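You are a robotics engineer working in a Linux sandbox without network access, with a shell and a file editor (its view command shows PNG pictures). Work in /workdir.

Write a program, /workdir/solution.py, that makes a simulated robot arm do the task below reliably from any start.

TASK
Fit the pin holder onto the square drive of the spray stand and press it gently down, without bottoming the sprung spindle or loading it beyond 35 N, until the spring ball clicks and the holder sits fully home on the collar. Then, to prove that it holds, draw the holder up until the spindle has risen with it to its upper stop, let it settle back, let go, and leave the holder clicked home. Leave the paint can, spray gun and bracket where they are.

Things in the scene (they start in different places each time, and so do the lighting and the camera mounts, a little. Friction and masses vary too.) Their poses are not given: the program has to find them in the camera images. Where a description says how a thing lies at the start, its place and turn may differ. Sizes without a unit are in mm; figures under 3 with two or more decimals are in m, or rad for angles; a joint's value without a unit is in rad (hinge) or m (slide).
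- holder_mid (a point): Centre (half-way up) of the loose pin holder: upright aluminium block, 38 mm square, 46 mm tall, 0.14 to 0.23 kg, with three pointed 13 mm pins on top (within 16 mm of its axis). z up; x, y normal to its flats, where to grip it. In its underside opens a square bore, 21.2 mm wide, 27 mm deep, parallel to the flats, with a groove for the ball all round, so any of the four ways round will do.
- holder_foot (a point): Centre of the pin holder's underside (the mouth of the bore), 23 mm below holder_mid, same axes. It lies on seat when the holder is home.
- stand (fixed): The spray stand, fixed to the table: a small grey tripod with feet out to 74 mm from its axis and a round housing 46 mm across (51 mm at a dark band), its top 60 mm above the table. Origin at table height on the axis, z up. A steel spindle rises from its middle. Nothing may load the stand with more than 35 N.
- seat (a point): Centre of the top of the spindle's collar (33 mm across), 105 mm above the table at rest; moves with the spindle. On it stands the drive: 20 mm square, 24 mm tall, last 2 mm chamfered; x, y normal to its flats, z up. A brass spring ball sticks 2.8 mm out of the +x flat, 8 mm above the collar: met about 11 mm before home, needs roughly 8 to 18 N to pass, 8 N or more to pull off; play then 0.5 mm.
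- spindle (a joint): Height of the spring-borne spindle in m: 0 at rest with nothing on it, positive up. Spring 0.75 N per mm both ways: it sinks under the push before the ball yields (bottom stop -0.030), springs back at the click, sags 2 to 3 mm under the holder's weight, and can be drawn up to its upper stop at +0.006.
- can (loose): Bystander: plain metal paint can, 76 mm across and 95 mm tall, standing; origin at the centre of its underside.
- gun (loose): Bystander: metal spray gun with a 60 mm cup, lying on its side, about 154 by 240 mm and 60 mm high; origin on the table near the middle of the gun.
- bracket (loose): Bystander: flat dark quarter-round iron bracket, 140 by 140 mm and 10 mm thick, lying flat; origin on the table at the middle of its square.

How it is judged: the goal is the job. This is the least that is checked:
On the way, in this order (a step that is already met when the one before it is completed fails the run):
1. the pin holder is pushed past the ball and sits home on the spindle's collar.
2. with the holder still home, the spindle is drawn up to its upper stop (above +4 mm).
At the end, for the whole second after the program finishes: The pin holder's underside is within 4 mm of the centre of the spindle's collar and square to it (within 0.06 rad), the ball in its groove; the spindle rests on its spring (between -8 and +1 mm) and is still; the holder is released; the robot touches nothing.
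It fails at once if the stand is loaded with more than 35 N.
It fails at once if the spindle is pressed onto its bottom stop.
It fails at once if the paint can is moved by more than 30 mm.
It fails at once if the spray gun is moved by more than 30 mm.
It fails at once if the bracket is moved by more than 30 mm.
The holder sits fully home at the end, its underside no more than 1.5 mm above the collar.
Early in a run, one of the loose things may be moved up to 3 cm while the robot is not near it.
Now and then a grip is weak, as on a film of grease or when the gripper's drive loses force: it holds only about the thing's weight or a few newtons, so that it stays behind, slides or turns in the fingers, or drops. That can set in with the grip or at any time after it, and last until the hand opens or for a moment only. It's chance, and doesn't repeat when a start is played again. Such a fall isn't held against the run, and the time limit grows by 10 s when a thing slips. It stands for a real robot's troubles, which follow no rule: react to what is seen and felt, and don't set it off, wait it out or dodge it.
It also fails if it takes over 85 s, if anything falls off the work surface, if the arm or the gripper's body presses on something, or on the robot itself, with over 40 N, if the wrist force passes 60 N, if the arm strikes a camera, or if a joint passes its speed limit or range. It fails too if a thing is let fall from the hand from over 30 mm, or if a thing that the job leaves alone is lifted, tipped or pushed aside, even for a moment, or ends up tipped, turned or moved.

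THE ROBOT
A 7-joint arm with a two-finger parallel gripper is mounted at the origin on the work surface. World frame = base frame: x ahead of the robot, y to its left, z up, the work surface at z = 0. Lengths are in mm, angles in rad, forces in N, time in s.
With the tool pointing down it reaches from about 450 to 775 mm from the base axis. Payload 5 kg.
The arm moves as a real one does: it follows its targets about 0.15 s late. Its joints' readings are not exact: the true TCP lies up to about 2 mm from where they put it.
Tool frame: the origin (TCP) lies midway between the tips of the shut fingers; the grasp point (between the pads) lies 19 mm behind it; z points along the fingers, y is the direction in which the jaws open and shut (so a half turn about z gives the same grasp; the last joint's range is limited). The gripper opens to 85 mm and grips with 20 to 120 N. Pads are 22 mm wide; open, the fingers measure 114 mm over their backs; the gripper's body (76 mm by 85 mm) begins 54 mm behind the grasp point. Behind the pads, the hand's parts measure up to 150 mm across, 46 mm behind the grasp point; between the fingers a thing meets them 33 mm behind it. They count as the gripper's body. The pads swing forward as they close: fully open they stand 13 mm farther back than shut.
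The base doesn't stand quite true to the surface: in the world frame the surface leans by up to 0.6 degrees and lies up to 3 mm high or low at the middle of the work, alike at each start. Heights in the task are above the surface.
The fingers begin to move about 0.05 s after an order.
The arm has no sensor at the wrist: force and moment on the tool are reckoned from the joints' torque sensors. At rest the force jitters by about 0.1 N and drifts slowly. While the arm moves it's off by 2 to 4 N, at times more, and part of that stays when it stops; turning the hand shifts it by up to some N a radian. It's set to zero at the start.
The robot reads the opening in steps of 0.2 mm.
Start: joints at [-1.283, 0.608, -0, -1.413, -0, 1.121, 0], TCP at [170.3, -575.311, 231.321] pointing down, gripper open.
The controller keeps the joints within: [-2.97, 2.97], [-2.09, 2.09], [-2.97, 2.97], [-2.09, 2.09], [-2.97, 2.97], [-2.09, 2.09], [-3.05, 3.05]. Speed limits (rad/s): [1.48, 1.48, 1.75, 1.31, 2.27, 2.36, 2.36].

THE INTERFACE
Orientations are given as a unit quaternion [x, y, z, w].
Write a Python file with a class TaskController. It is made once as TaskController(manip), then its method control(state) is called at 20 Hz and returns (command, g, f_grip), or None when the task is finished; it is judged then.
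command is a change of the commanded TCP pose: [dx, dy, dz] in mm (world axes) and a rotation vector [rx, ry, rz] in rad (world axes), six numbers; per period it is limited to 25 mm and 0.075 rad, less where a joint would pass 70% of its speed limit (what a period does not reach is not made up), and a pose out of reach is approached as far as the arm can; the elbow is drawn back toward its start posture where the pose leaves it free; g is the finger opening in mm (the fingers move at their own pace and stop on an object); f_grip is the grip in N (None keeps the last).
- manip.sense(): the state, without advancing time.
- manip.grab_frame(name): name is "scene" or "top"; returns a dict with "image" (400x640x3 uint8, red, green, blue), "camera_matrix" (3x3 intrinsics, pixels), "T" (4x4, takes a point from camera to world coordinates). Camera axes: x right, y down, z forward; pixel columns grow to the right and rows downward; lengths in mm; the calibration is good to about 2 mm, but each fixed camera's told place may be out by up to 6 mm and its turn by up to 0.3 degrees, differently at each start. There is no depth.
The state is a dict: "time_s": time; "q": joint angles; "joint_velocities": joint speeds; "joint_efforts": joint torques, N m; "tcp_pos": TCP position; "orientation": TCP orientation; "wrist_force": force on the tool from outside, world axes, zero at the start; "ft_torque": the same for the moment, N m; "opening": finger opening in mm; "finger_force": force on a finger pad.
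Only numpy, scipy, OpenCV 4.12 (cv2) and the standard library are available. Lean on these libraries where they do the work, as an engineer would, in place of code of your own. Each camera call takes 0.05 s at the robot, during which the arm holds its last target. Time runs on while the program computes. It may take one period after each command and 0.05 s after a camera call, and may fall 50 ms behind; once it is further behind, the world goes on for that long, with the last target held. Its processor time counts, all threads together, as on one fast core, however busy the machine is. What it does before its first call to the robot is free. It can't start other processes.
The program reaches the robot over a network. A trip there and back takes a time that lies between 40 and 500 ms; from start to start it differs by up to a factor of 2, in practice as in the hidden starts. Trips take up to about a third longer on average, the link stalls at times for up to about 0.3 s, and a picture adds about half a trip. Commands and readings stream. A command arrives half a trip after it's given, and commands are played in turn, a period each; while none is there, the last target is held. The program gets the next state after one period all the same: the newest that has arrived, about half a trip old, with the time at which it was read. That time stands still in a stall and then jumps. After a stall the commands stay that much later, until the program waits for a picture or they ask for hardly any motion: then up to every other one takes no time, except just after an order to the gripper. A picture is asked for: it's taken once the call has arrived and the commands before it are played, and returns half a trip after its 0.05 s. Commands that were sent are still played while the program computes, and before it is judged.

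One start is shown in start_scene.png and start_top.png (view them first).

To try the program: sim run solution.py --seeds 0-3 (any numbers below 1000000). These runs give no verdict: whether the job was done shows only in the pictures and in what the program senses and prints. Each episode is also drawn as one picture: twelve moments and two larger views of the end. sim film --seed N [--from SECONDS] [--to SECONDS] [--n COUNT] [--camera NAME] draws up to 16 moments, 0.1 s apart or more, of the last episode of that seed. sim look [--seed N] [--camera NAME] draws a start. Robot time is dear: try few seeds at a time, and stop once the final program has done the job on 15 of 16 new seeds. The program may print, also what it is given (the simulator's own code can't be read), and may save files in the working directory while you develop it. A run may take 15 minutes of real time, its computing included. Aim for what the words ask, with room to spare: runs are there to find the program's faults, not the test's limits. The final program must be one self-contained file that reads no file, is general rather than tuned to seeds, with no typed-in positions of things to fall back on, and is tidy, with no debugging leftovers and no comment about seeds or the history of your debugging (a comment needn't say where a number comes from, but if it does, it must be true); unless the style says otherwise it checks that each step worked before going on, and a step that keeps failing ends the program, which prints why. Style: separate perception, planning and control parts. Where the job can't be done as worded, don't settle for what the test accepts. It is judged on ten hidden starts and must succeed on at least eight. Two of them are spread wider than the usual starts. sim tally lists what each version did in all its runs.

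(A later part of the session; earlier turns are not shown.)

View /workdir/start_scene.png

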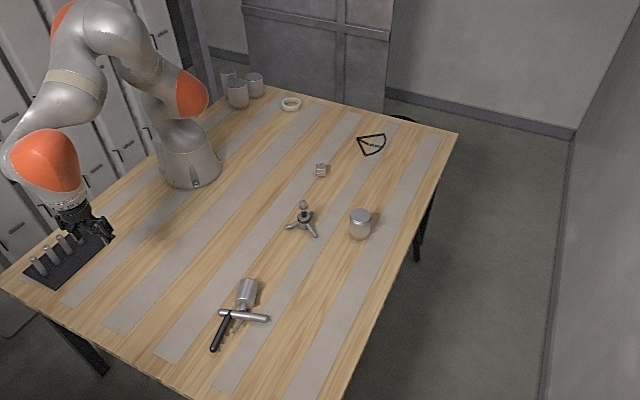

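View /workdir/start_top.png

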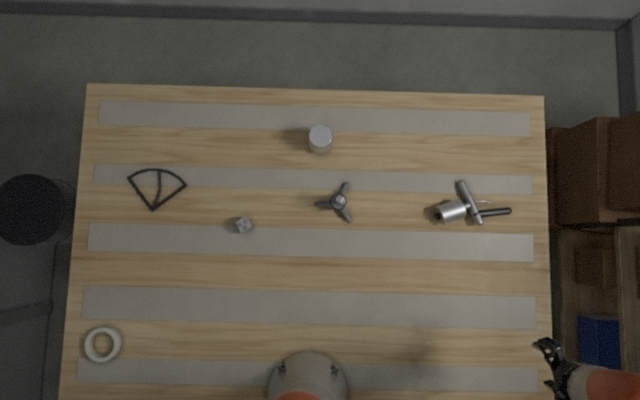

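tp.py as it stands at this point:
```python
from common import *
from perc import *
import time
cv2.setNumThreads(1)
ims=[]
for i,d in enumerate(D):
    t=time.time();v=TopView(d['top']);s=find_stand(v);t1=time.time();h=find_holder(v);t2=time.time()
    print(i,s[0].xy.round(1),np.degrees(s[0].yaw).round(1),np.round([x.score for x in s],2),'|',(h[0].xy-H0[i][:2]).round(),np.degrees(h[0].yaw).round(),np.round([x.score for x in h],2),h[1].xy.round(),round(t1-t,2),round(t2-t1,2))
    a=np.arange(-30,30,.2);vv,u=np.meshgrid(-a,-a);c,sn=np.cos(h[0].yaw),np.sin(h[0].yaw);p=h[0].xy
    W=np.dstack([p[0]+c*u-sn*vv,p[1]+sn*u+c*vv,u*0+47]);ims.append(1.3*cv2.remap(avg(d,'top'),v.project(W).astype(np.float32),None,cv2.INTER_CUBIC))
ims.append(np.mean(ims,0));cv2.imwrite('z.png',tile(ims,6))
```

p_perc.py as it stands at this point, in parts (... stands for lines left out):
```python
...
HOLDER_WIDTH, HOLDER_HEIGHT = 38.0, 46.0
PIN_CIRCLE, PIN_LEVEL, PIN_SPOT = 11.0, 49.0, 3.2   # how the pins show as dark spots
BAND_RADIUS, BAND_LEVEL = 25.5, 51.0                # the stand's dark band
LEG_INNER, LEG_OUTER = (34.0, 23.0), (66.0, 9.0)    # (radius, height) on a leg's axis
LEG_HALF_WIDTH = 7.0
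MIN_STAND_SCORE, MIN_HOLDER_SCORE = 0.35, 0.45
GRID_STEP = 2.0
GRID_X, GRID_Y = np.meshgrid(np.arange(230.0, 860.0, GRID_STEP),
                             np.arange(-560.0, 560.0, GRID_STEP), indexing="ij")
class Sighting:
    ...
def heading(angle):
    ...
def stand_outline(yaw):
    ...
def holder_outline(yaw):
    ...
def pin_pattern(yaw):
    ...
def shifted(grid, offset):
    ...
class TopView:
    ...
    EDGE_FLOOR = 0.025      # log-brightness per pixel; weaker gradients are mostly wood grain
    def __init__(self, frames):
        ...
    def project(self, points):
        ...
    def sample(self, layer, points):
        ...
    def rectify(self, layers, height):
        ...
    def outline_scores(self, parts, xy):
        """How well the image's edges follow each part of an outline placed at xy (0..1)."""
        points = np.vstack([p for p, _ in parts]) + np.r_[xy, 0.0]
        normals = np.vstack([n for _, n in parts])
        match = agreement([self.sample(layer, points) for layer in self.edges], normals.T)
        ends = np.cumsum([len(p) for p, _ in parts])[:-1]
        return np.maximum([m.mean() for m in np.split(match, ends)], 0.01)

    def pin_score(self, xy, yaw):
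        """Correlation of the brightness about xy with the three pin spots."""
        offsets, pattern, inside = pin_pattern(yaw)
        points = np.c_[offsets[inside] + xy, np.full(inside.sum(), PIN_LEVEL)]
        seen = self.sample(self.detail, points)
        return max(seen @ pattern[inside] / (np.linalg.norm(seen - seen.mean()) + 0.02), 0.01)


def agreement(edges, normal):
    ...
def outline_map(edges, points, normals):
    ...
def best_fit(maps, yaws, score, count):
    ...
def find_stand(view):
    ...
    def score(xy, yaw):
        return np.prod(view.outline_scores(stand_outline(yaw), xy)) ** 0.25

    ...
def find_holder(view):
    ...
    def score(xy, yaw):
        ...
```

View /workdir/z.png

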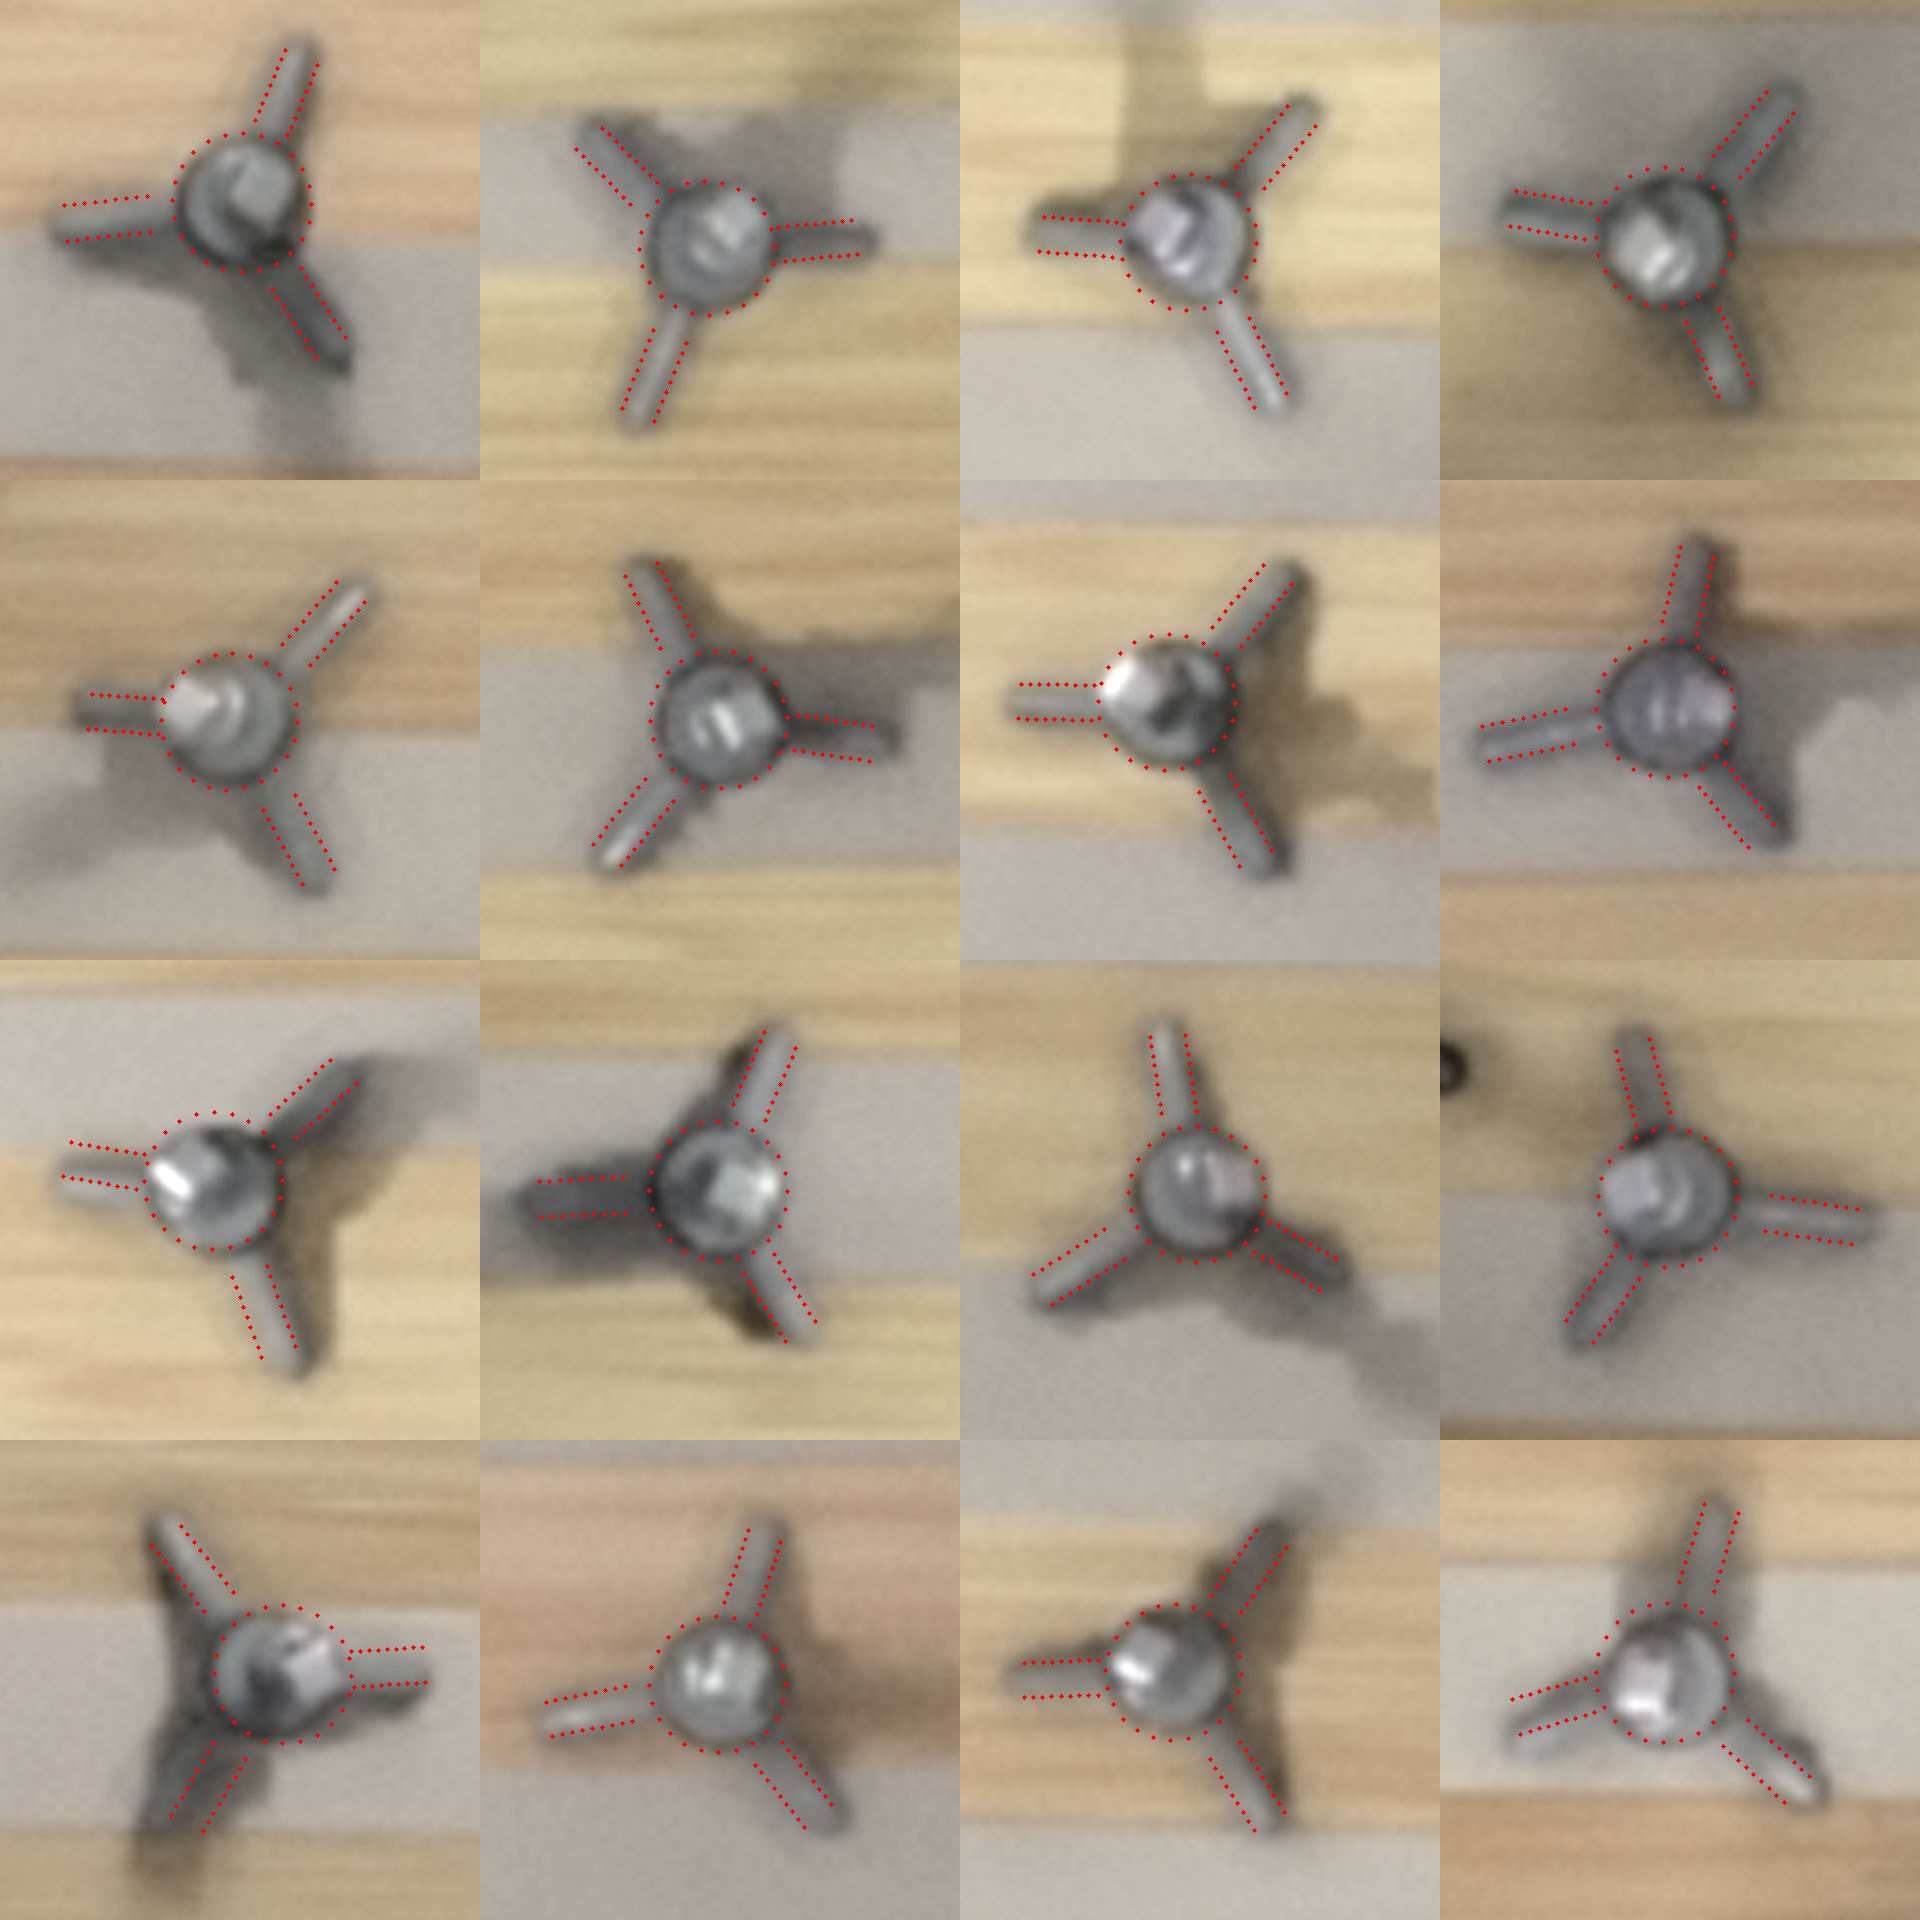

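```bash
cd /workdir; python3 - <<'E'
s=open('p_perc.py').read()
s=s.replace('''    def pin_score(self''','''    def band_score(self, xy):
        """How evenly a thin dark ring runs round xy (0..1)."""
        around = heading(np.linspace(0, 2 * np.pi, 32, endpoint=False))
        points = np.c_[xy + (BAND_RADIUS - 2.0) * around, np.full(len(around), BAND_LEVEL)]
        return max(np.tanh(-self.sample(self.detail, points) / 0.1).mean(), 0.01)

    def pin_score(self''')
s=s.replace('''        return np.prod(view.outline_scores(stand_outline(yaw), xy)) ** 0.25
''','''        outline = np.prod(view.outline_scores(stand_outline(yaw), xy)) ** 0.25
        return np.sqrt(outline * view.band_score(xy))
''')
open('p_perc.py','w').write(s)
E
cat p_head.py p_perc.py > perc.py;OMP_NUM_THREADS=1 python3 tp.py | cut -d'|' -f1
cat > exp_base.py <<'E'
import pickle
def wrap(a,p=2*np.pi): return (a+p/2)%p-p/2
def down(yaw): return Rotation.from_euler('z',yaw)*Rotation.from_euler('x',np.pi)
class TaskController:
    def __init__(s,m):
        s.m=m; s.gen=None; s.log=[]; s.g=85.; s.f=20.; s.tag=''
    def control(s,st):
        s.st=st
        if s.gen is None:
            s.pos=np.array(st['tcp_pos']); s.R=Rotation.from_quat(st['orientation']); s.yaw=s.R.as_euler('zyx')[0]
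            x=s.R.as_matrix()[:,0]; s.yaw=np.arctan2(x[1],x[0]); s.gen=s.run()
        try: c=next(s.gen)
        except StopIteration:
            pickle.dump(s.log,open('/workdir/log.pkl','wb')); return None
        s.log.append(dict(st,cmd=s.pos.copy(),yaw=s.yaw,g=s.g,tag=s.tag))
        return c,s.g,s.f
    def step(s,p,y):
        c=np.r_[p-s.pos,0,0,y-s.yaw]; s.pos=np.array(p,float); s.yaw=y; return c
    def wait(s,t):
        for _ in range(int(t*20)): yield np.zeros(6)
    def move(s,p,y=None,v=300,smooth=True):
        p=np.array(p,float); y=s.yaw if y is None else y; p0=s.pos.copy(); y0=s.yaw
        T=max(np.linalg.norm(p-p0)/v,abs(y-y0)/1.2)*(1.5 if smooth else 1); n=max(int(np.ceil(T*20)),4)
        for i in range(1,n+1):
            u=i/n
            if smooth: u=u*u*(3-2*u)
            yield s.step(p0+u*(p-p0),y0+u*(y-y0))
E
cat > e1.py <<'E'
    def run(s):
        v=TopView([s.m.grab_frame('top') for _ in range(2)]); S=find_stand(v)[0]; print(S)
        yaw=wrap(S.yaw,np.pi/2); s.g=0
        s.tag='go'; yield from s.move([450,-380,200],yaw-.3); yield from s.move([*S.xy,150],yaw); yield from s.wait(1)
        s.tag='press'; yield from s.move([*S.xy,118],v=15,smooth=False); yield from s.wait(1)
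        s.tag='up'; yield from s.move([*S.xy,140],v=15,smooth=False); s.g=50; yield from s.wait(1)
        s.tag='down'; yield from s.move([*S.xy,118],v=50); yield from s.wait(1)
        s.tag='close'; F=np.array(s.st['wrist_force'])
        while s.g>15 and np.linalg.norm(s.st['wrist_force']-F)<3 and s.st['finger_force']<3:
            s.g-=.25; yield np.zeros(6)
        s.tag='hold'; yield from s.wait(1)
        s.tag='open'; s.g=50; yield from s.wait(1)
        yield from s.move([*S.xy,160],v=50)
E
cat perc.py exp_base.py e1.py > exp.py; sim run exp.py --seeds 1
cat > show.py <<'E'
import pickle,sys,numpy as np
np.set_printoptions(precision=2,suppress=True,linewidth=200,floatmode='fixed')
L=pickle.load(open(sys.argv[1],'rb'));k=int(sys.argv[2]);tags=sys.argv[3:]
for i,r in enumerate(L):
    if i%k==0 and (not tags or r['tag'] in tags): print(i,r['tag'],'%.2f'%r['time_s'],r['cmd'],r['tcp_pos'],'F',r['wrist_force'],'M',r['ft_torque']*10,'g %.1f %.1f ff %.1f'%(r['g'],r['opening'],r['finger_force']))
E
python3 show.py log.pkl 2
```

```text
0 [ 507.2 -117.7] -23.7 [0.78 0.35 0.07] 
1 [ 612.4 -164.5] 36.4 [0.68 0.23 0.06] 
2 [524.8 175.3] -34.7 [0.7  0.16 0.06] 
3 [399.7 127.8] -38.9 [0.74 0.07 0.06] 
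4 [495.2 281.2] -34.0 [0.59 0.38 0.08] 
5 [ 469.4 -139.1] 20.7 [0.78 0.18 0.06] 
6 [546.2 224.1] -33.2 [0.62 0.33 0.26] 
7 [ 467.2 -196.4] -14.1 [0.75 0.34 0.29] 
8 [599.6 173.3] -37.1 [0.65 0.39 0.06] 
9 [ 440.6 -125.8] -26.9 [0.61 0.33 0.07] 
10 [ 523.7 -207.9] 4.3 [0.78 0.33 0.06] 
11 [493.8 251.7] 23.5 [0.67 0.24 0.16] 
12 [ 466.5 -268.1] 28.1 [0.54 0.06 0.05] 
13 [532.8 -88.9] -20.3 [0.74 0.22 0.06] 
14 [553.7 172. ] -28.1 [0.68 0.35 0.06] 
15 [446.6 129.6] -9.2 [0.66 0.31 0.27] 
seed 1: ran (20.42 s, 0.36 s of it while the program computed)
  peaks (forces smoothed over 0.04 s; joint_speed as a share of its limit): {'wrist_N': 10.5, 'joint_speed': 0.33}
  printed:
    Sighting(xy=array([ 612.43553612, -164.50072931]), yaw=np.float64(0.6322113077308695), score=np.float64(0.6773259043693542))
seed 1 drawn, picture: /workdir/pics/film_17_1.png
1 run
0 go 0.00 [ 170.80 -574.95  231.25] [ 170.30 -575.29  231.30] F [0.00 0.00 0.00] M [ 0.04 -0.08  0.02] g 0.0 85.3 ff 0.0
2 go 0.94 [ 174.58 -572.31  230.82] [ 170.28 -575.28  231.30] F [ 0.04  0.15 -0.01] M [-0.09  0.03  0.01] g 0.0 85.3 ff 0.0
4 go 1.04 [ 181.77 -567.29  230.02] [ 170.31 -575.32  231.33] F [-0.12 -0.21 -0.08] M [-0.11 -0.02 -0.05] g 0.0 85.3 ff 0.0
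6 go 1.14 [ 191.98 -560.16  228.88] [ 170.89 -574.89  231.24] F [-0.68 -0.43 -0.02] M [-0.26  0.36 -0.06] g 0.0 73.2 ff 0.0
8 go 1.24 [ 204.82 -551.19  227.44] [ 173.61 -573.02  230.93] F [-0.56 -0.19  0.35] M [-0.42  0.20 -0.14] g 0.0 59.1 ff 0.0
10 go 1.33 [ 219.90 -540.66  225.75] [ 178.40 -569.64  230.37] F [-0.95 -0.58  1.29] M [-1.25  0.45 -0.14] g 0.0 45.2 ff 0.0
12 go 1.44 [ 236.83 -528.84  223.86] [ 187.45 -563.43  229.38] F [-0.46 -0.29  0.74] M [-0.80  0.03 -0.24] g 0.0 28.3 ff 0.0
14 go 1.54 [ 255.22 -516.00  221.80] [ 198.19 -555.99  228.18] F [0.07 0.01 0.89] M [-0.84  0.04  0.49] g 0.0 12.3 ff 0.0
16 go 1.64 [ 274.69 -502.41  219.62] [ 211.56 -546.75  226.71] F [-0.02  0.76  0.65] M [-0.38  0.08  0.46] g 0.0 0.2 ff 0.0
18 go 1.74 [ 294.83 -488.34  217.37] [ 227.20 -535.89  224.95] F [-0.15  0.25  0.35] M [-0.21  0.02  0.45] g 0.0 0.0 ff 0.0
20 go 1.84 [ 315.27 -474.07  215.08] [ 244.59 -523.85  223.00] F [-0.85  0.85 -0.41] M [ 0.52  0.53 -0.13] g 0.0 0.0 ff 0.0
22 go 1.94 [ 335.61 -459.87  212.80] [ 263.28 -510.81  220.90] F [0.91 1.23 0.82] M [-0.33 -0.50  1.41] g 0.0 0.0 ff 0.0
24 go 2.04 [ 355.46 -446.01  210.58] [ 282.93 -497.15  218.68] F [0.47 2.28 0.40] M [ 0.27 -0.27  1.61] g 0.0 0.0 ff 0.0
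26 go 2.14 [ 374.44 -432.76  208.46] [ 303.10 -483.16  216.47] F [ 0.20  1.86 -0.51] M [0.82 0.31 1.04] g 0.0 0.0 ff 0.0
28 go 2.24 [ 392.15 -420.40  206.47] [ 323.33 -469.01  214.18] F [ 1.31  2.54 -0.04] M [ 0.73 -0.26  2.38] g 0.0 0.0 ff 0.0
30 go 2.34 [ 408.20 -409.19  204.68] [ 343.01 -455.21  211.96] F [ 0.79  3.55 -0.49] M [ 1.30 -0.01  2.75] g 0.0 0.0 ff 0.0
32 go 2.43 [ 422.21 -399.40  203.11] [ 360.08 -443.28  210.09] F [ 0.41  3.98 -0.08] M [ 1.11 -0.20  3.01] g 0.0 0.0 ff 0.0
34 go 2.54 [ 433.78 -391.32  201.81] [ 379.75 -429.51  207.89] F [ 0.36  4.11 -0.44] M [1.25 0.23 3.05] g 0.0 0.0 ff 0.0
36 go 2.63 [ 442.53 -385.21  200.84] [ 395.35 -418.57  206.14] F [ 0.64  4.54 -0.26] M [ 1.26 -0.04  3.61] g 0.0 0.0 ff 0.0
38 go 2.74 [ 448.07 -381.35  200.22] [ 411.99 -406.90  204.30] F [ 0.51  4.38 -1.05] M [1.36 0.41 3.51] g 0.0 0.0 ff 0.0
40 go 2.84 [ 450.00 -380.00  200.00] [ 425.10 -397.67  202.80] F [ 0.48  5.09 -0.27] M [ 1.38 -0.07  3.87] g 0.0 0.0 ff 0.0
42 go 2.94 [ 452.37 -376.86  199.27] [ 435.66 -390.18  201.62] F [-0.27  5.10 -0.30] M [1.51 0.05 3.81] g 0.0 0.0 ff 0.0
44 go 3.04 [ 459.00 -368.06  197.23] [ 443.22 -384.78  200.74] F [0.55 5.11 0.11] M [ 1.57 -0.65  4.01] g 0.0 0.0 ff 0.0
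46 go 3.13 [ 469.18 -354.55  194.10] [ 447.46 -381.77  200.33] F [0.15 5.23 0.50] M [ 1.47 -0.42  4.15] g 0.0 0.0 ff 0.0
48 go 3.24 [ 482.20 -337.28  190.09] [ 450.51 -378.93  199.75] F [-0.35  4.22  0.29] M [0.83 0.23 4.14] g 0.0 0.0 ff 0.0
50 go 3.34 [ 497.36 -317.17  185.42] [ 455.21 -373.05  198.35] F [-1.04  3.94  0.30] M [0.70 0.24 3.95] g 0.0 0.0 ff 0.0
52 go 3.44 [ 513.93 -295.18  180.32] [ 463.16 -362.73  195.94] F [-1.05  3.82  0.83] M [ 0.75 -0.07  4.00] g 0.0 0.0 ff 0.0
54 go 3.54 [ 531.22 -272.25  175.00] [ 474.18 -348.32  192.60] F [ 0.50  4.68 -0.85] M [0.98 0.59 4.46] g 0.0 0.0 ff 0.0
56 go 3.64 [ 548.50 -249.32  169.68] [ 487.77 -330.56  188.49] F [ 0.68  4.10 -0.56] M [0.83 0.49 3.68] g 0.0 0.0 ff 0.0
58 go 3.73 [ 565.08 -227.33  164.58] [ 501.89 -312.01  184.15] F [ 0.22  4.74 -0.92] M [1.08 0.89 4.19] g 0.0 0.0 ff 0.0
60 go 3.84 [ 580.23 -207.22  159.91] [ 519.90 -288.31  178.69] F [-0.44  5.34 -0.79] M [1.21 0.83 4.71] g 0.0 0.0 ff 0.0
62 go 3.94 [ 593.26 -189.95  155.90] [ 536.97 -265.65  173.44] F [0.63 5.02 0.84] M [ 1.46 -0.94  4.04] g 0.0 0.0 ff 0.0
64 go 4.03 [ 603.44 -176.44  152.77] [ 552.41 -245.13  168.64] F [-0.68  5.55 -0.33] M [1.54 0.26 4.70] g 0.0 0.0 ff 0.0
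66 go 4.14 [ 610.07 -167.64  150.73] [ 569.69 -222.13  163.33] F [ 0.28  5.84 -0.63] M [1.46 0.25 4.31] g 0.0 0.0 ff 0.0
68 go 4.23 [ 612.44 -164.50  150.00] [ 582.78 -204.59  159.30] F [ 0.38  5.02 -0.73] M [1.29 0.44 3.75] g 0.0 0.0 ff 0.0
70 go 4.34 [ 612.44 -164.50  150.00] [ 595.76 -187.09  155.25] F [-0.71  6.18 -0.81] M [1.72 0.38 4.77] g 0.0 0.0 ff 0.0
72 go 4.44 [ 612.44 -164.50  150.00] [ 604.56 -175.18  152.52] F [-0.25  5.61 -1.02] M [1.54 0.57 4.01] g 0.0 0.0 ff 0.0
74 go 4.53 [ 612.44 -164.50  150.00] [ 609.33 -168.64  150.98] F [-0.20  5.45 -1.26] M [1.42 0.60 3.75] g 0.0 0.0 ff 0.0
76 go 4.62 [ 612.44 -164.50  150.00] [ 611.36 -165.84  150.30] F [-0.56  4.78 -0.71] M [1.24 0.57 3.74] g 0.0 0.0 ff 0.0
78 go 4.74 [ 612.44 -164.50  150.00] [ 612.16 -164.85  150.10] F [-0.72  4.59 -0.60] M [1.12 0.68 3.88] g 0.0 0.0 ff 0.0
80 go 4.85 [ 612.44 -164.50  150.00] [ 612.34 -164.65  150.01] F [-0.76  4.71 -0.43] M [1.15 0.44 3.94] g 0.0 0.0 ff 0.0
82 go 4.94 [ 612.44 -164.50  150.00] [ 612.39 -164.54  150.02] F [-0.62  4.73 -0.37] M [1.11 0.51 3.88] g 0.0 0.0 ff 0.0
84 go 5.04 [ 612.44 -164.50  150.00] [ 612.43 -164.55  150.03] F [-0.99  4.65 -0.20] M [1.09 0.58 3.79] g 0.0 0.0 ff 0.0
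86 go 5.14 [ 612.44 -164.50  150.00] [ 612.40 -164.48  150.00] F [-0.87  4.48 -0.28] M [1.09 0.45 3.84] g 0.0 0.0 ff 0.0
88 go 5.24 [ 612.44 -164.50  150.00] [ 612.41 -164.48  149.97] F [-1.19  4.59 -0.29] M [1.02 0.47 3.96] g 0.0 0.0 ff 0.0
90 press 5.34 [ 612.44 -164.50  148.51] [ 612.43 -164.53  150.01] F [-0.87  4.60 -0.38] M [1.09 0.49 3.79] g 0.0 0.0 ff 0.0
92 press 5.44 [ 612.44 -164.50  147.02] [ 612.42 -164.50  150.01] F [-0.84  4.56 -0.11] M [1.18 0.56 3.89] g 0.0 0.0 ff 0.0
94 press 5.54 [ 612.44 -164.50  145.53] [ 612.46 -164.54  149.96] F [-0.70  4.72  0.03] M [1.19 0.44 3.97] g 0.0 0.0 ff 0.0
96 press 5.64 [ 612.44 -164.50  144.05] [ 612.45 -164.51  149.21] F [-0.99  4.72 -0.14] M [1.20 0.35 3.93] g 0.0 0.0 ff 0.0
98 press 5.74 [ 612.44 -164.50  142.56] [ 612.42 -164.54  147.99] F [-1.03  4.88  0.27] M [1.43 0.06 4.01] g 0.0 0.0 ff 0.0
100 press 5.84 [ 612.44 -164.50  141.07] [ 612.44 -164.51  146.55] F [-0.63  4.68  0.45] M [ 1.42 -0.14  4.00] g 0.0 0.0 ff 0.0
102 press 5.94 [ 612.44 -164.50  139.58] [ 612.43 -164.54  145.10] F [-1.04  5.15  0.62] M [ 1.50 -0.09  4.23] g 0.0 0.0 ff 0.0
104 press 6.04 [ 612.44 -164.50  138.09] [ 612.43 -164.50  143.61] F [-0.92  4.99  0.58] M [ 1.43 -0.30  4.20] g 0.0 0.0 ff 0.0
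106 press 6.13 [ 612.44 -164.50  136.60] [ 612.42 -164.51  142.23] F [-0.87  5.32  0.54] M [ 1.54 -0.05  4.40] g 0.0 0.0 ff 0.0
108 press 6.23 [ 612.44 -164.50  135.12] [ 612.43 -164.49  140.76] F [-1.11  5.37  0.44] M [ 1.59 -0.13  4.54] g 0.0 0.0 ff 0.0
110 press 6.34 [ 612.44 -164.50  133.63] [ 612.45 -164.52  139.18] F [-1.65  5.54  0.52] M [ 1.49 -0.00  4.68] g 0.0 0.0 ff 0.0
112 press 6.44 [ 612.44 -164.50  132.14] [ 612.44 -164.54  137.70] F [-1.48  5.60  0.56] M [ 1.73 -0.09  4.78] g 0.0 0.0 ff 0.0
114 press 6.54 [ 612.44 -164.50  130.65] [ 612.41 -164.51  136.14] F [-1.20  5.51  0.52] M [ 1.59 -0.05  4.52] g 0.0 0.0 ff 0.0
116 press 6.64 [ 612.44 -164.50  129.16] [ 612.45 -164.51  134.70] F [-0.82  5.65  0.71] M [ 1.60 -0.24  4.71] g 0.0 0.0 ff 0.0
118 press 6.73 [ 612.44 -164.50  127.67] [ 612.43 -164.56  133.35] F [-0.98  5.62  0.68] M [ 1.75 -0.29  4.72] g 0.0 0.0 ff 0.0
120 press 6.84 [ 612.44 -164.50  126.19] [ 612.43 -164.51  131.70] F [-0.89  5.69  2.10] M [ 1.43 -0.24  4.87] g 0.0 0.0 ff 0.9
122 press 6.93 [ 612.44 -164.50  124.70] [ 612.45 -164.53  130.37] F [-0.98  5.97  2.77] M [1.59 0.76 4.66] g 0.0 -0.0 ff 1.1
124 press 7.04 [ 612.44 -164.50  123.21] [ 612.45 -164.57  128.81] F [-1.02  5.76  4.09] M [1.40 1.48 4.43] g 0.0 -0.0 ff 1.7
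126 press 7.14 [ 612.44 -164.50  121.72] [ 612.43 -164.56  127.36] F [-1.51  5.40  5.31] M [1.36 2.25 4.31] g 0.0 -0.0 ff 2.2
128 press 7.24 [ 612.44 -164.50  120.23] [ 612.48 -164.59  125.94] F [-1.91  5.42  6.18] M [1.21 3.03 4.32] g 0.0 -0.0 ff 2.8
130 press 7.34 [ 612.44 -164.50  118.74] [ 612.45 -164.63  124.47] F [-2.39  5.60  7.54] M [1.11 3.61 4.31] g 0.0 -0.0 ff 3.3
132 press 7.43 [ 612.44 -164.50  118.00] [ 612.47 -164.61  123.11] F [-2.76  5.31  8.73] M [0.96 4.51 4.34] g 0.0 -0.0 ff 3.8
134 press 7.54 [ 612.44 -164.50  118.00] [ 612.47 -164.61  121.55] F [-3.53  5.28  9.68] M [0.99 5.29 4.50] g 0.0 -0.0 ff 4.4
136 press 7.63 [ 612.44 -164.50  118.00] [ 612.45 -164.59  120.22] F [-3.46  5.43 10.73] M [0.98 6.00 4.32] g 0.0 -0.0 ff 4.9
138 press 7.74 [ 612.44 -164.50  118.00] [ 612.44 -164.64  118.96] F [-3.25  5.17 11.31] M [0.83 5.78 4.28] g 0.0 -0.0 ff 5.1
140 press 7.83 [ 612.44 -164.50  118.00] [ 612.50 -164.62  118.60] F [-3.26  5.33 11.39] M [0.90 5.82 4.25] g 0.0 -0.0 ff 5.0
142 press 7.92 [ 612.44 -164.50  118.00] [ 612.49 -164.65  118.42] F [-3.46  5.14 11.28] M [0.84 5.81 4.29] g 0.0 -0.0 ff 5.0
144 press 8.04 [ 612.44 -164.50  118.00] [ 612.46 -164.63  118.37] F [-3.36  4.89 11.48] M [0.93 5.79 4.19] g 0.0 -0.0 ff 5.0
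146 press 8.14 [ 612.44 -164.50  118.00] [ 612.47 -164.60  118.36] F [-3.28  5.16 11.45] M [0.96 5.77 4.20] g 0.0 -0.0 ff 5.0
148 press 8.23 [ 612.44 -164.50  118.00] [ 612.49 -164.60  118.35] F [-3.20  5.25 11.28] M [1.00 5.84 4.04] g 0.0 -0.0 ff 5.0
150 press 8.34 [ 612.44 -164.50  118.00] [ 612.47 -164.62  118.33] F [-3.03  5.07 11.40] M [0.97 5.71 4.15] g 0.0 -0.0 ff 5.0
152 up 8.43 [ 612.44 -164.50  118.73] [ 612.47 -164.67  118.35] F [-3.35  4.97 11.34] M [0.95 5.58 4.06] g 0.0 -0.0 ff 5.0
154 up 8.54 [ 612.44 -164.50  120.20] [ 612.48 -164.59  118.36] F [-3.30  5.21 11.41] M [0.96 5.58 4.25] g 0.0 -0.0 ff 5.0
156 up 8.64 [ 612.44 -164.50  121.67] [ 612.49 -164.65  118.38] F [-3.28  5.12 11.46] M [0.97 5.55 4.08] g 0.0 -0.0 ff 5.0
158 up 8.73 [ 612.44 -164.50  123.13] [ 612.44 -164.60  118.59] F [-3.09  5.25 10.31] M [1.08 5.67 4.22] g 0.0 -0.0 ff 4.7
160 up 8.84 [ 612.44 -164.50  124.60] [ 612.43 -164.63  119.65] F [-2.94  5.31  9.15] M [1.11 5.18 4.26] g 0.0 -0.0 ff 4.1
162 up 8.94 [ 612.44 -164.50  126.07] [ 612.46 -164.56  120.96] F [-2.84  5.23  7.67] M [1.01 4.94 4.28] g 0.0 -0.0 ff 3.5
164 up 9.04 [ 612.44 -164.50  127.53] [ 612.43 -164.59  122.34] F [-2.37  5.40  5.99] M [1.03 4.51 4.19] g 0.0 -0.0 ff 3.0
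166 up 9.13 [ 612.44 -164.50  129.00] [ 612.46 -164.53  123.67] F [-1.94  5.19  5.02] M [1.20 3.60 4.06] g 0.0 -0.0 ff 2.5
168 up 9.24 [ 612.44 -164.50  130.47] [ 612.46 -164.57  125.21] F [-1.49  5.40  3.90] M [1.29 2.76 4.25] g 0.0 -0.0 ff 1.9
170 up 9.32 [ 612.44 -164.50  131.93] [ 612.43 -164.53  126.36] F [-1.32  5.65  3.03] M [1.47 2.20 4.46] g 0.0 -0.0 ff 1.5
172 up 9.44 [ 612.44 -164.50  133.40] [ 612.44 -164.55  128.08] F [-0.89  5.38  1.54] M [1.37 1.32 4.15] g 0.0 -0.0 ff 0.9
174 up 9.54 [ 612.44 -164.50  134.87] [ 612.40 -164.55  129.47] F [-0.25  5.63  0.47] M [1.54 0.48 4.29] g 0.0 -0.0 ff 0.3
176 up 9.64 [ 612.44 -164.50  136.33] [ 612.44 -164.57  130.94] F [-0.01  5.42  0.02] M [ 1.40 -0.05  4.27] g 0.0 0.0 ff 0.0
178 up 9.73 [ 612.44 -164.50  137.80] [ 612.46 -164.52  132.27] F [-0.07  5.69  0.34] M [ 1.54 -0.25  4.38] g 0.0 0.0 ff 0.0
180 up 9.84 [ 612.44 -164.50  139.27] [ 612.44 -164.53  133.87] F [-0.44  5.55  0.24] M [ 1.48 -0.04  4.43] g 0.0 0.0 ff 0.0
182 up 9.93 [ 612.44 -164.50  140.00] [ 612.45 -164.52  135.21] F [-0.49  5.68  0.03] M [1.36 0.12 4.55] g 50.0 0.0 ff 0.0
184 up 10.04 [ 612.44 -164.50  140.00] [ 612.44 -164.53  136.81] F [-0.45  5.11 -0.14] M [1.31 0.19 4.44] g 50.0 0.0 ff 0.0
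186 up 10.13 [ 612.44 -164.50  140.00] [ 612.41 -164.51  138.13] F [-0.51  5.25  0.03] M [1.43 0.06 4.22] g 50.0 0.0 ff 0.0
188 up 10.23 [ 612.44 -164.50  140.00] [ 612.46 -164.52  139.34] F [-0.18  5.12  0.07] M [1.23 0.21 4.05] g 50.0 8.4 ff 0.0
190 up 10.34 [ 612.44 -164.50  140.00] [ 612.43 -164.53  139.85] F [-0.00  5.27 -0.13] M [1.22 0.20 4.00] g 50.0 24.5 ff 0.0
192 up 10.44 [ 612.44 -164.50  140.00] [ 612.44 -164.48  139.96] F [0.08 5.12 0.10] M [1.26 0.13 4.06] g 50.0 39.5 ff 0.0
194 up 10.54 [ 612.44 -164.50  140.00] [ 612.43 -164.53  140.00] F [-0.10  5.11 -0.04] M [1.36 0.11 4.11] g 50.0 50.0 ff 0.0
196 up 10.63 [ 612.44 -164.50  140.00] [ 612.45 -164.54  140.03] F [-0.03  5.25 -0.15] M [1.36 0.11 4.03] g 50.0 50.0 ff 0.0
198 up 10.74 [ 612.44 -164.50  140.00] [ 612.42 -164.48  139.99] F [ 0.14  5.16 -0.05] M [1.33 0.15 4.15] g 50.0 50.0 ff 0.0
200 up 10.83 [ 612.44 -164.50  140.00] [ 612.42 -164.53  140.00] F [ 0.06  4.96 -0.31] M [1.44 0.09 4.01] g 50.0 50.0 ff 0.0
202 down 10.94 [ 612.44 -164.50  139.68] [ 612.40 -164.51  140.00] F [-0.05  5.15  0.01] M [1.32 0.02 4.02] g 50.0 50.0 ff 0.0
204 down 11.04 [ 612.44 -164.50  137.40] [ 612.47 -164.50  140.06] F [-0.06  5.02 -0.19] M [1.36 0.08 4.15] g 50.0 50.0 ff 0.0
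206 down 11.14 [ 612.44 -164.50  133.59] [ 612.45 -164.45  140.04] F [ 0.12  5.20 -0.11] M [1.31 0.07 4.03] g 50.0 50.0 ff 0.0
208 down 11.24 [ 612.44 -164.50  129.00] [ 612.46 -164.48  139.83] F [-0.12  5.17 -0.08] M [1.28 0.01 3.99] g 50.0 50.0 ff 0.0
210 down 11.34 [ 612.44 -164.50  124.41] [ 612.47 -164.52  138.58] F [-0.04  5.09  0.67] M [ 1.48 -0.40  4.06] g 50.0 50.0 ff 0.0
212 down 11.44 [ 612.44 -164.50  120.60] [ 612.45 -164.53  135.76] F [0.25 4.73 1.33] M [ 1.57 -0.90  3.71] g 50.0 50.0 ff 0.0
214 down 11.54 [ 612.44 -164.50  118.32] [ 612.47 -164.54  131.96] F [0.38 5.09 1.33] M [ 1.70 -1.04  3.71] g 50.0 50.0 ff 0.0
216 down 11.64 [ 612.44 -164.50  118.00] [ 612.47 -164.51  127.58] F [0.63 4.92 1.05] M [ 1.58 -1.12  3.82] g 50.0 50.0 ff 0.0
218 down 11.73 [ 612.44 -164.50  118.00] [ 612.44 -164.54  123.76] F [0.51 4.84 0.26] M [ 1.44 -0.66  3.62] g 50.0 50.0 ff 0.0
220 down 11.84 [ 612.44 -164.50  118.00] [ 612.41 -164.59  120.29] F [0.10 4.23 0.45] M [ 1.39 -0.54  3.40] g 50.0 50.0 ff 0.0
222 down 11.94 [ 612.44 -164.50  118.00] [ 612.38 -164.48  118.72] F [0.25 4.40 0.42] M [ 1.40 -0.63  3.35] g 50.0 50.0 ff 0.0
224 down 12.03 [ 612.44 -164.50  118.00] [ 612.41 -164.52  118.26] F [0.54 4.27 0.59] M [ 1.17 -0.53  3.27] g 50.0 50.0 ff 0.0
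226 down 12.14 [ 612.44 -164.50  118.00] [ 612.41 -164.58  118.10] F [0.21 4.34 0.57] M [ 1.36 -0.56  3.38] g 50.0 50.0 ff 0.0
228 down 12.24 [ 612.44 -164.50  118.00] [ 612.41 -164.56  118.04] F [0.40 4.26 0.77] M [ 1.35 -0.61  3.21] g 50.0 50.0 ff 0.0
230 down 12.34 [ 612.44 -164.50  118.00] [ 612.41 -164.52  118.00] F [0.36 4.25 0.53] M [ 1.33 -0.58  3.37] g 50.0 50.0 ff 0.0
232 down 12.44 [ 612.44 -164.50  118.00] [ 612.41 -164.55  118.05] F [0.51 4.29 0.77] M [ 1.38 -0.61  3.31] g 50.0 50.0 ff 0.0
234 down 12.54 [ 612.44 -164.50  118.00] [ 612.47 -164.51  118.05] F [0.31 4.33 0.54] M [ 1.34 -0.66  3.34] g 50.0 50.0 ff 0.0
236 close 12.64 [ 612.44 -164.50  118.00] [ 612.45 -164.55  118.00] F [0.23 4.29 0.68] M [ 1.32 -0.67  3.36] g 49.8 50.0 ff 0.0
238 close 12.74 [ 612.44 -164.50  118.00] [ 612.40 -164.52  118.00] F [0.34 4.23 0.78] M [ 1.36 -0.73  3.27] g 49.2 50.0 ff 0.0
240 close 12.83 [ 612.44 -164.50  118.00] [ 612.42 -164.53  118.00] F [0.31 4.30 0.61] M [ 1.31 -0.58  3.30] g 48.8 50.0 ff 0.0
242 close 12.94 [ 612.44 -164.50  118.00] [ 612.43 -164.48  117.99] F [0.37 4.26 0.70] M [ 1.38 -0.71  3.33] g 48.2 49.6 ff 0.0
244 close 13.04 [ 612.44 -164.50  118.00] [ 612.42 -164.54  118.00] F [0.35 4.39 0.71] M [ 1.39 -0.67  3.24] g 47.8 49.0 ff 0.0
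246 close 13.13 [ 612.44 -164.50  118.00] [ 612.45 -164.56  118.05] F [0.31 4.15 0.90] M [ 1.39 -0.78  3.26] g 47.2 48.6 ff 0.0
248 close 13.24 [ 612.44 -164.50  118.00] [ 612.46 -164.51  118.03] F [0.34 4.17 0.80] M [ 1.41 -0.54  3.25] g 46.8 48.1 ff 0.0
250 close 13.34 [ 612.44 -164.50  118.00] [ 612.44 -164.55  118.05] F [0.36 4.58 0.87] M [ 1.30 -0.72  3.34] g 46.2 47.5 ff 0.0
252 close 13.44 [ 612.44 -164.50  118.00] [ 612.41 -164.53  118.03] F [0.31 4.26 0.71] M [ 1.38 -0.68  3.30] g 45.8 47.1 ff 0.0
254 close 13.54 [ 612.44 -164.50  118.00] [ 612.43 -164.52  118.04] F [0.41 4.41 0.74] M [ 1.33 -0.67  3.30] g 45.2 46.6 ff 0.0
256 close 13.64 [ 612.44 -164.50  118.00] [ 612.42 -164.53  118.01] F [0.37 4.36 0.67] M [ 1.24 -0.68  3.39] g 44.8 46.0 ff 0.0
258 close 13.74 [ 612.44 -164.50  118.00] [ 612.44 -164.51  118.04] F [0.50 4.22 0.80] M [ 1.29 -0.58  3.29] g 44.2 45.6 ff 0.0
260 close 13.84 [ 612.44 -164.50  118.00] [ 612.47 -164.55  118.08] F [0.33 4.29 0.48] M [ 1.30 -0.69  3.29] g 43.8 45.0 ff 0.0
262 close 13.94 [ 612.44 -164.50  118.00] [ 612.41 -164.59  118.01] F [0.42 4.30 0.55] M [ 1.22 -0.52  3.29] g 43.2 44.5 ff 0.0
264 close 14.04 [ 612.44 -164.50  118.00] [ 612.41 -164.51  117.99] F [0.42 4.34 0.79] M [ 1.33 -0.72  3.36] g 42.8 44.1 ff 0.0
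266 close 14.14 [ 612.44 -164.50  118.00] [ 612.45 -164.44  118.02] F [0.17 4.29 0.68] M [ 1.34 -0.59  3.30] g 42.2 43.5 ff 0.0
268 close 14.24 [ 612.44 -164.50  118.00] [ 612.42 -164.51  117.99] F [0.33 4.54 0.68] M [ 1.30 -0.70  3.33] g 41.8 43.1 ff 0.0
270 close 14.34 [ 612.44 -164.50  118.00] [ 612.42 -164.51  118.01] F [0.29 4.48 0.75] M [ 1.33 -0.67  3.33] g 41.2 42.6 ff 0.0
272 close 14.44 [ 612.44 -164.50  118.00] [ 612.45 -164.53  118.03] F [0.22 4.32 0.48] M [ 1.24 -0.64  3.32] g 40.8 42.0 ff 0.0
274 close 14.53 [ 612.44 -164.50  118.00] [ 612.42 -164.55  118.03] F [0.24 4.39 0.63] M [ 1.36 -0.63  3.23] g 40.2 41.6 ff 0.0
276 close 14.64 [ 612.44 -164.50  118.00] [ 612.39 -164.52  117.99] F [0.26 4.44 0.74] M [ 1.42 -0.56  3.31] g 39.8 41.0 ff 0.0
278 close 14.74 [ 612.44 -164.50  118.00] [ 612.42 -164.54  118.04] F [0.21 4.27 0.89] M [ 1.25 -0.66  3.29] g 39.2 40.5 ff 0.0
280 close 14.83 [ 612.44 -164.50  118.00] [ 612.42 -164.54  118.02] F [0.39 4.34 0.68] M [ 1.29 -0.63  3.34] g 38.8 40.1 ff 0.0
282 close 14.94 [ 612.44 -164.50  118.00] [ 612.44 -164.53  118.02] F [0.29 4.44 0.67] M [ 1.44 -0.70  3.27] g 38.2 39.5 ff 0.0
284 close 15.04 [ 612.44 -164.50  118.00] [ 612.42 -164.52  118.02] F [0.49 4.35 0.70] M [ 1.38 -0.56  3.32] g 37.8 39.1 ff 0.0
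286 close 15.13 [ 612.44 -164.50  118.00] [ 612.42 -164.54  118.01] F [0.42 4.36 0.84] M [ 1.37 -0.65  3.27] g 37.2 38.6 ff 0.0
288 close 15.24 [ 612.44 -164.50  118.00] [ 612.43 -164.54  118.02] F [0.48 4.47 0.68] M [ 1.27 -0.57  3.18] g 36.8 38.0 ff 0.0
290 close 15.34 [ 612.44 -164.50  118.00] [ 612.44 -164.51  118.01] F [0.51 4.37 0.53] M [ 1.27 -0.56  3.35] g 36.2 37.6 ff 0.0
292 close 15.44 [ 612.44 -164.50  118.00] [ 612.41 -164.51  117.99] F [0.47 4.27 0.90] M [ 1.39 -0.68  3.25] g 35.8 37.0 ff 0.0
294 close 15.53 [ 612.44 -164.50  118.00] [ 612.51 -164.54  118.05] F [1.59 2.63 0.47] M [-2.49 -2.82  3.05] g 35.2 36.7 ff 1.0
296 hold 15.64 [ 612.44 -164.50  118.00] [ 612.61 -164.71  118.11] F [2.36 1.14 0.45] M [-5.26 -5.08  3.13] g 35.0 36.1 ff 1.9
298 hold 15.74 [ 612.44 -164.50  118.00] [ 612.63 -164.81  118.09] F [2.68 1.06 0.39] M [-5.80 -5.58  3.18] g 35.0 35.7 ff 2.1
300 hold 15.83 [ 612.44 -164.50  118.00] [ 612.74 -164.95  118.14] F [ 3.80 -0.48  0.33] M [-9.17 -7.90  3.23] g 35.0 35.3 ff 3.1
302 hold 15.94 [ 612.44 -164.50  118.00] [ 612.85 -165.05  118.26] F [ 4.33 -1.32  0.26] M [-10.89  -9.15   3.29] g 35.0 35.1 ff 3.6
304 hold 16.04 [ 612.44 -164.50  118.00] [ 612.81 -165.09  118.22] F [ 4.16 -1.23  0.03] M [-10.86  -9.12   3.20] g 35.0 35.1 ff 3.6
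306 hold 16.14 [ 612.44 -164.50  118.00] [ 612.82 -165.09  118.22] F [ 4.23 -1.24  0.07] M [-10.98  -9.00   3.20] g 35.0 35.1 ff 3.6
308 hold 16.24 [ 612.44 -164.50  118.00] [ 612.83 -165.01  118.18] F [ 4.12 -1.28  0.31] M [-10.87  -9.13   3.26] g 35.0 35.1 ff 3.6
310 hold 16.34 [ 612.44 -164.50  118.00] [ 612.82 -165.05  118.20] F [ 4.32 -1.35  0.09] M [-10.85  -8.97   3.15] g 35.0 35.1 ff 3.6
312 hold 16.43 [ 612.44 -164.50  118.00] [ 612.80 -165.04  118.19] F [ 4.23 -1.25  0.21] M [-10.91  -9.15   3.07] g 35.0 35.1 ff 3.6
314 hold 16.54 [ 612.44 -164.50  118.00] [ 612.85 -165.04  118.21] F [ 4.13 -1.33  0.29] M [-10.85  -9.10   3.23] g 35.0 35.1 ff 3.6
316 open 16.64 [ 612.44 -164.50  118.00] [ 612.81 -165.05  118.17] F [ 4.50 -1.27  0.13] M [-10.86  -9.14   3.23] g 50.0 35.1 ff 3.6
318 open 16.74 [ 612.44 -164.50  118.00] [ 612.83 -165.10  118.23] F [ 4.38 -1.24  0.23] M [-10.96  -9.10   3.31] g 50.0 35.1 ff 3.6
320 open 16.84 [ 612.44 -164.50  118.00] [ 612.82 -165.04  118.20] F [ 4.22 -1.36  0.07] M [-10.94  -9.27   3.27] g 50.0 35.1 ff 3.6
322 open 16.94 [ 612.44 -164.50  118.00] [ 612.48 -164.59  118.06] F [-0.24  4.40  0.19] M [1.29 0.04 3.38] g 50.0 44.7 ff 0.0
324 open 17.04 [ 612.44 -164.50  118.00] [ 612.48 -164.50  118.05] F [-0.25  3.94 -0.01] M [ 1.12 -0.08  3.25] g 50.0 50.0 ff 0.0
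326 open 17.14 [ 612.44 -164.50  118.00] [ 612.45 -164.50  118.02] F [-0.09  4.07  0.02] M [ 1.09 -0.11  3.32] g 50.0 50.0 ff 0.0
328 open 17.24 [ 612.44 -164.50  118.00] [ 612.47 -164.51  118.05] F [-0.01  4.24 -0.05] M [1.11 0.01 3.34] g 50.0 50.0 ff 0.0
330 open 17.33 [ 612.44 -164.50  118.00] [ 612.43 -164.51  118.02] F [-0.37  4.22  0.04] M [ 1.14 -0.08  3.32] g 50.0 50.0 ff 0.0
332 open 17.43 [ 612.44 -164.50  118.00] [ 612.42 -164.53  118.00] F [-0.18  4.26  0.21] M [ 1.22 -0.05  3.23] g 50.0 50.0 ff 0.0
334 open 17.52 [ 612.44 -164.50  118.00] [ 612.44 -164.51  118.00] F [0.00 4.11 0.22] M [1.12 0.03 3.30] g 50.0 50.0 ff 0.0
336 open 17.64 [ 612.44 -164.50  118.18] [ 612.42 -164.50  118.00] F [-0.08  4.18 -0.02] M [ 1.06 -0.08  3.28] g 50.0 50.0 ff 0.0
338 open 17.74 [ 612.44 -164.50  119.55] [ 612.44 -164.48  118.02] F [-0.07  4.28  0.05] M [1.03 0.05 3.29] g 50.0 50.0 ff 0.0
340 open 17.84 [ 612.44 -164.50  122.06] [ 612.44 -164.51  118.03] F [-0.20  4.30  0.05] M [ 1.15 -0.03  3.43] g 50.0 50.0 ff 0.0
342 open 17.93 [ 612.44 -164.50  125.49] [ 612.38 -164.48  118.05] F [-0.26  4.42 -0.06] M [ 1.13 -0.11  3.33] g 50.0 50.0 ff 0.0
344 open 18.05 [ 612.44 -164.50  129.61] [ 612.38 -164.47  118.95] F [-0.26  4.26 -0.42] M [1.12 0.24 3.46] g 50.0 50.0 ff 0.0
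346 open 18.13 [ 612.44 -164.50  134.19] [ 612.38 -164.45  120.45] F [-0.18  4.20 -0.70] M [0.88 0.40 3.30] g 50.0 50.0 ff 0.0
348 open 18.24 [ 612.44 -164.50  139.00] [ 612.43 -164.48  123.42] F [-0.04  3.84 -0.67] M [0.90 0.36 2.90] g 50.0 50.0 ff 0.0
350 open 18.34 [ 612.44 -164.50  143.81] [ 612.42 -164.53  126.98] F [ 0.01  3.98 -0.59] M [0.96 0.34 3.08] g 50.0 50.0 ff 0.0
352 open 18.44 [ 612.44 -164.50  148.39] [ 612.43 -164.54  131.18] F [-0.62  4.18 -0.51] M [0.92 0.71 3.40] g 50.0 50.0 ff 0.0
354 open 18.54 [ 612.44 -164.50  152.51] [ 612.43 -164.55  135.75] F [-0.37  4.44 -0.69] M [0.90 0.71 3.57] g 50.0 50.0 ff 0.0
356 open 18.64 [ 612.44 -164.50  155.94] [ 612.46 -164.50  140.51] F [ 0.07  4.34 -0.55] M [0.95 0.47 3.48] g 50.0 50.0 ff 0.0
358 open 18.74 [ 612.44 -164.50  158.45] [ 612.44 -164.56  145.18] F [ 0.25  4.21 -0.96] M [0.86 0.75 3.17] g 50.0 50.0 ff 0.0
360 open 18.84 [ 612.44 -164.50  159.82] [ 612.46 -164.55  149.54] F [ 0.23  4.29 -0.86] M [0.80 0.68 3.23] g 50.0 50.0 ff 0.0
```

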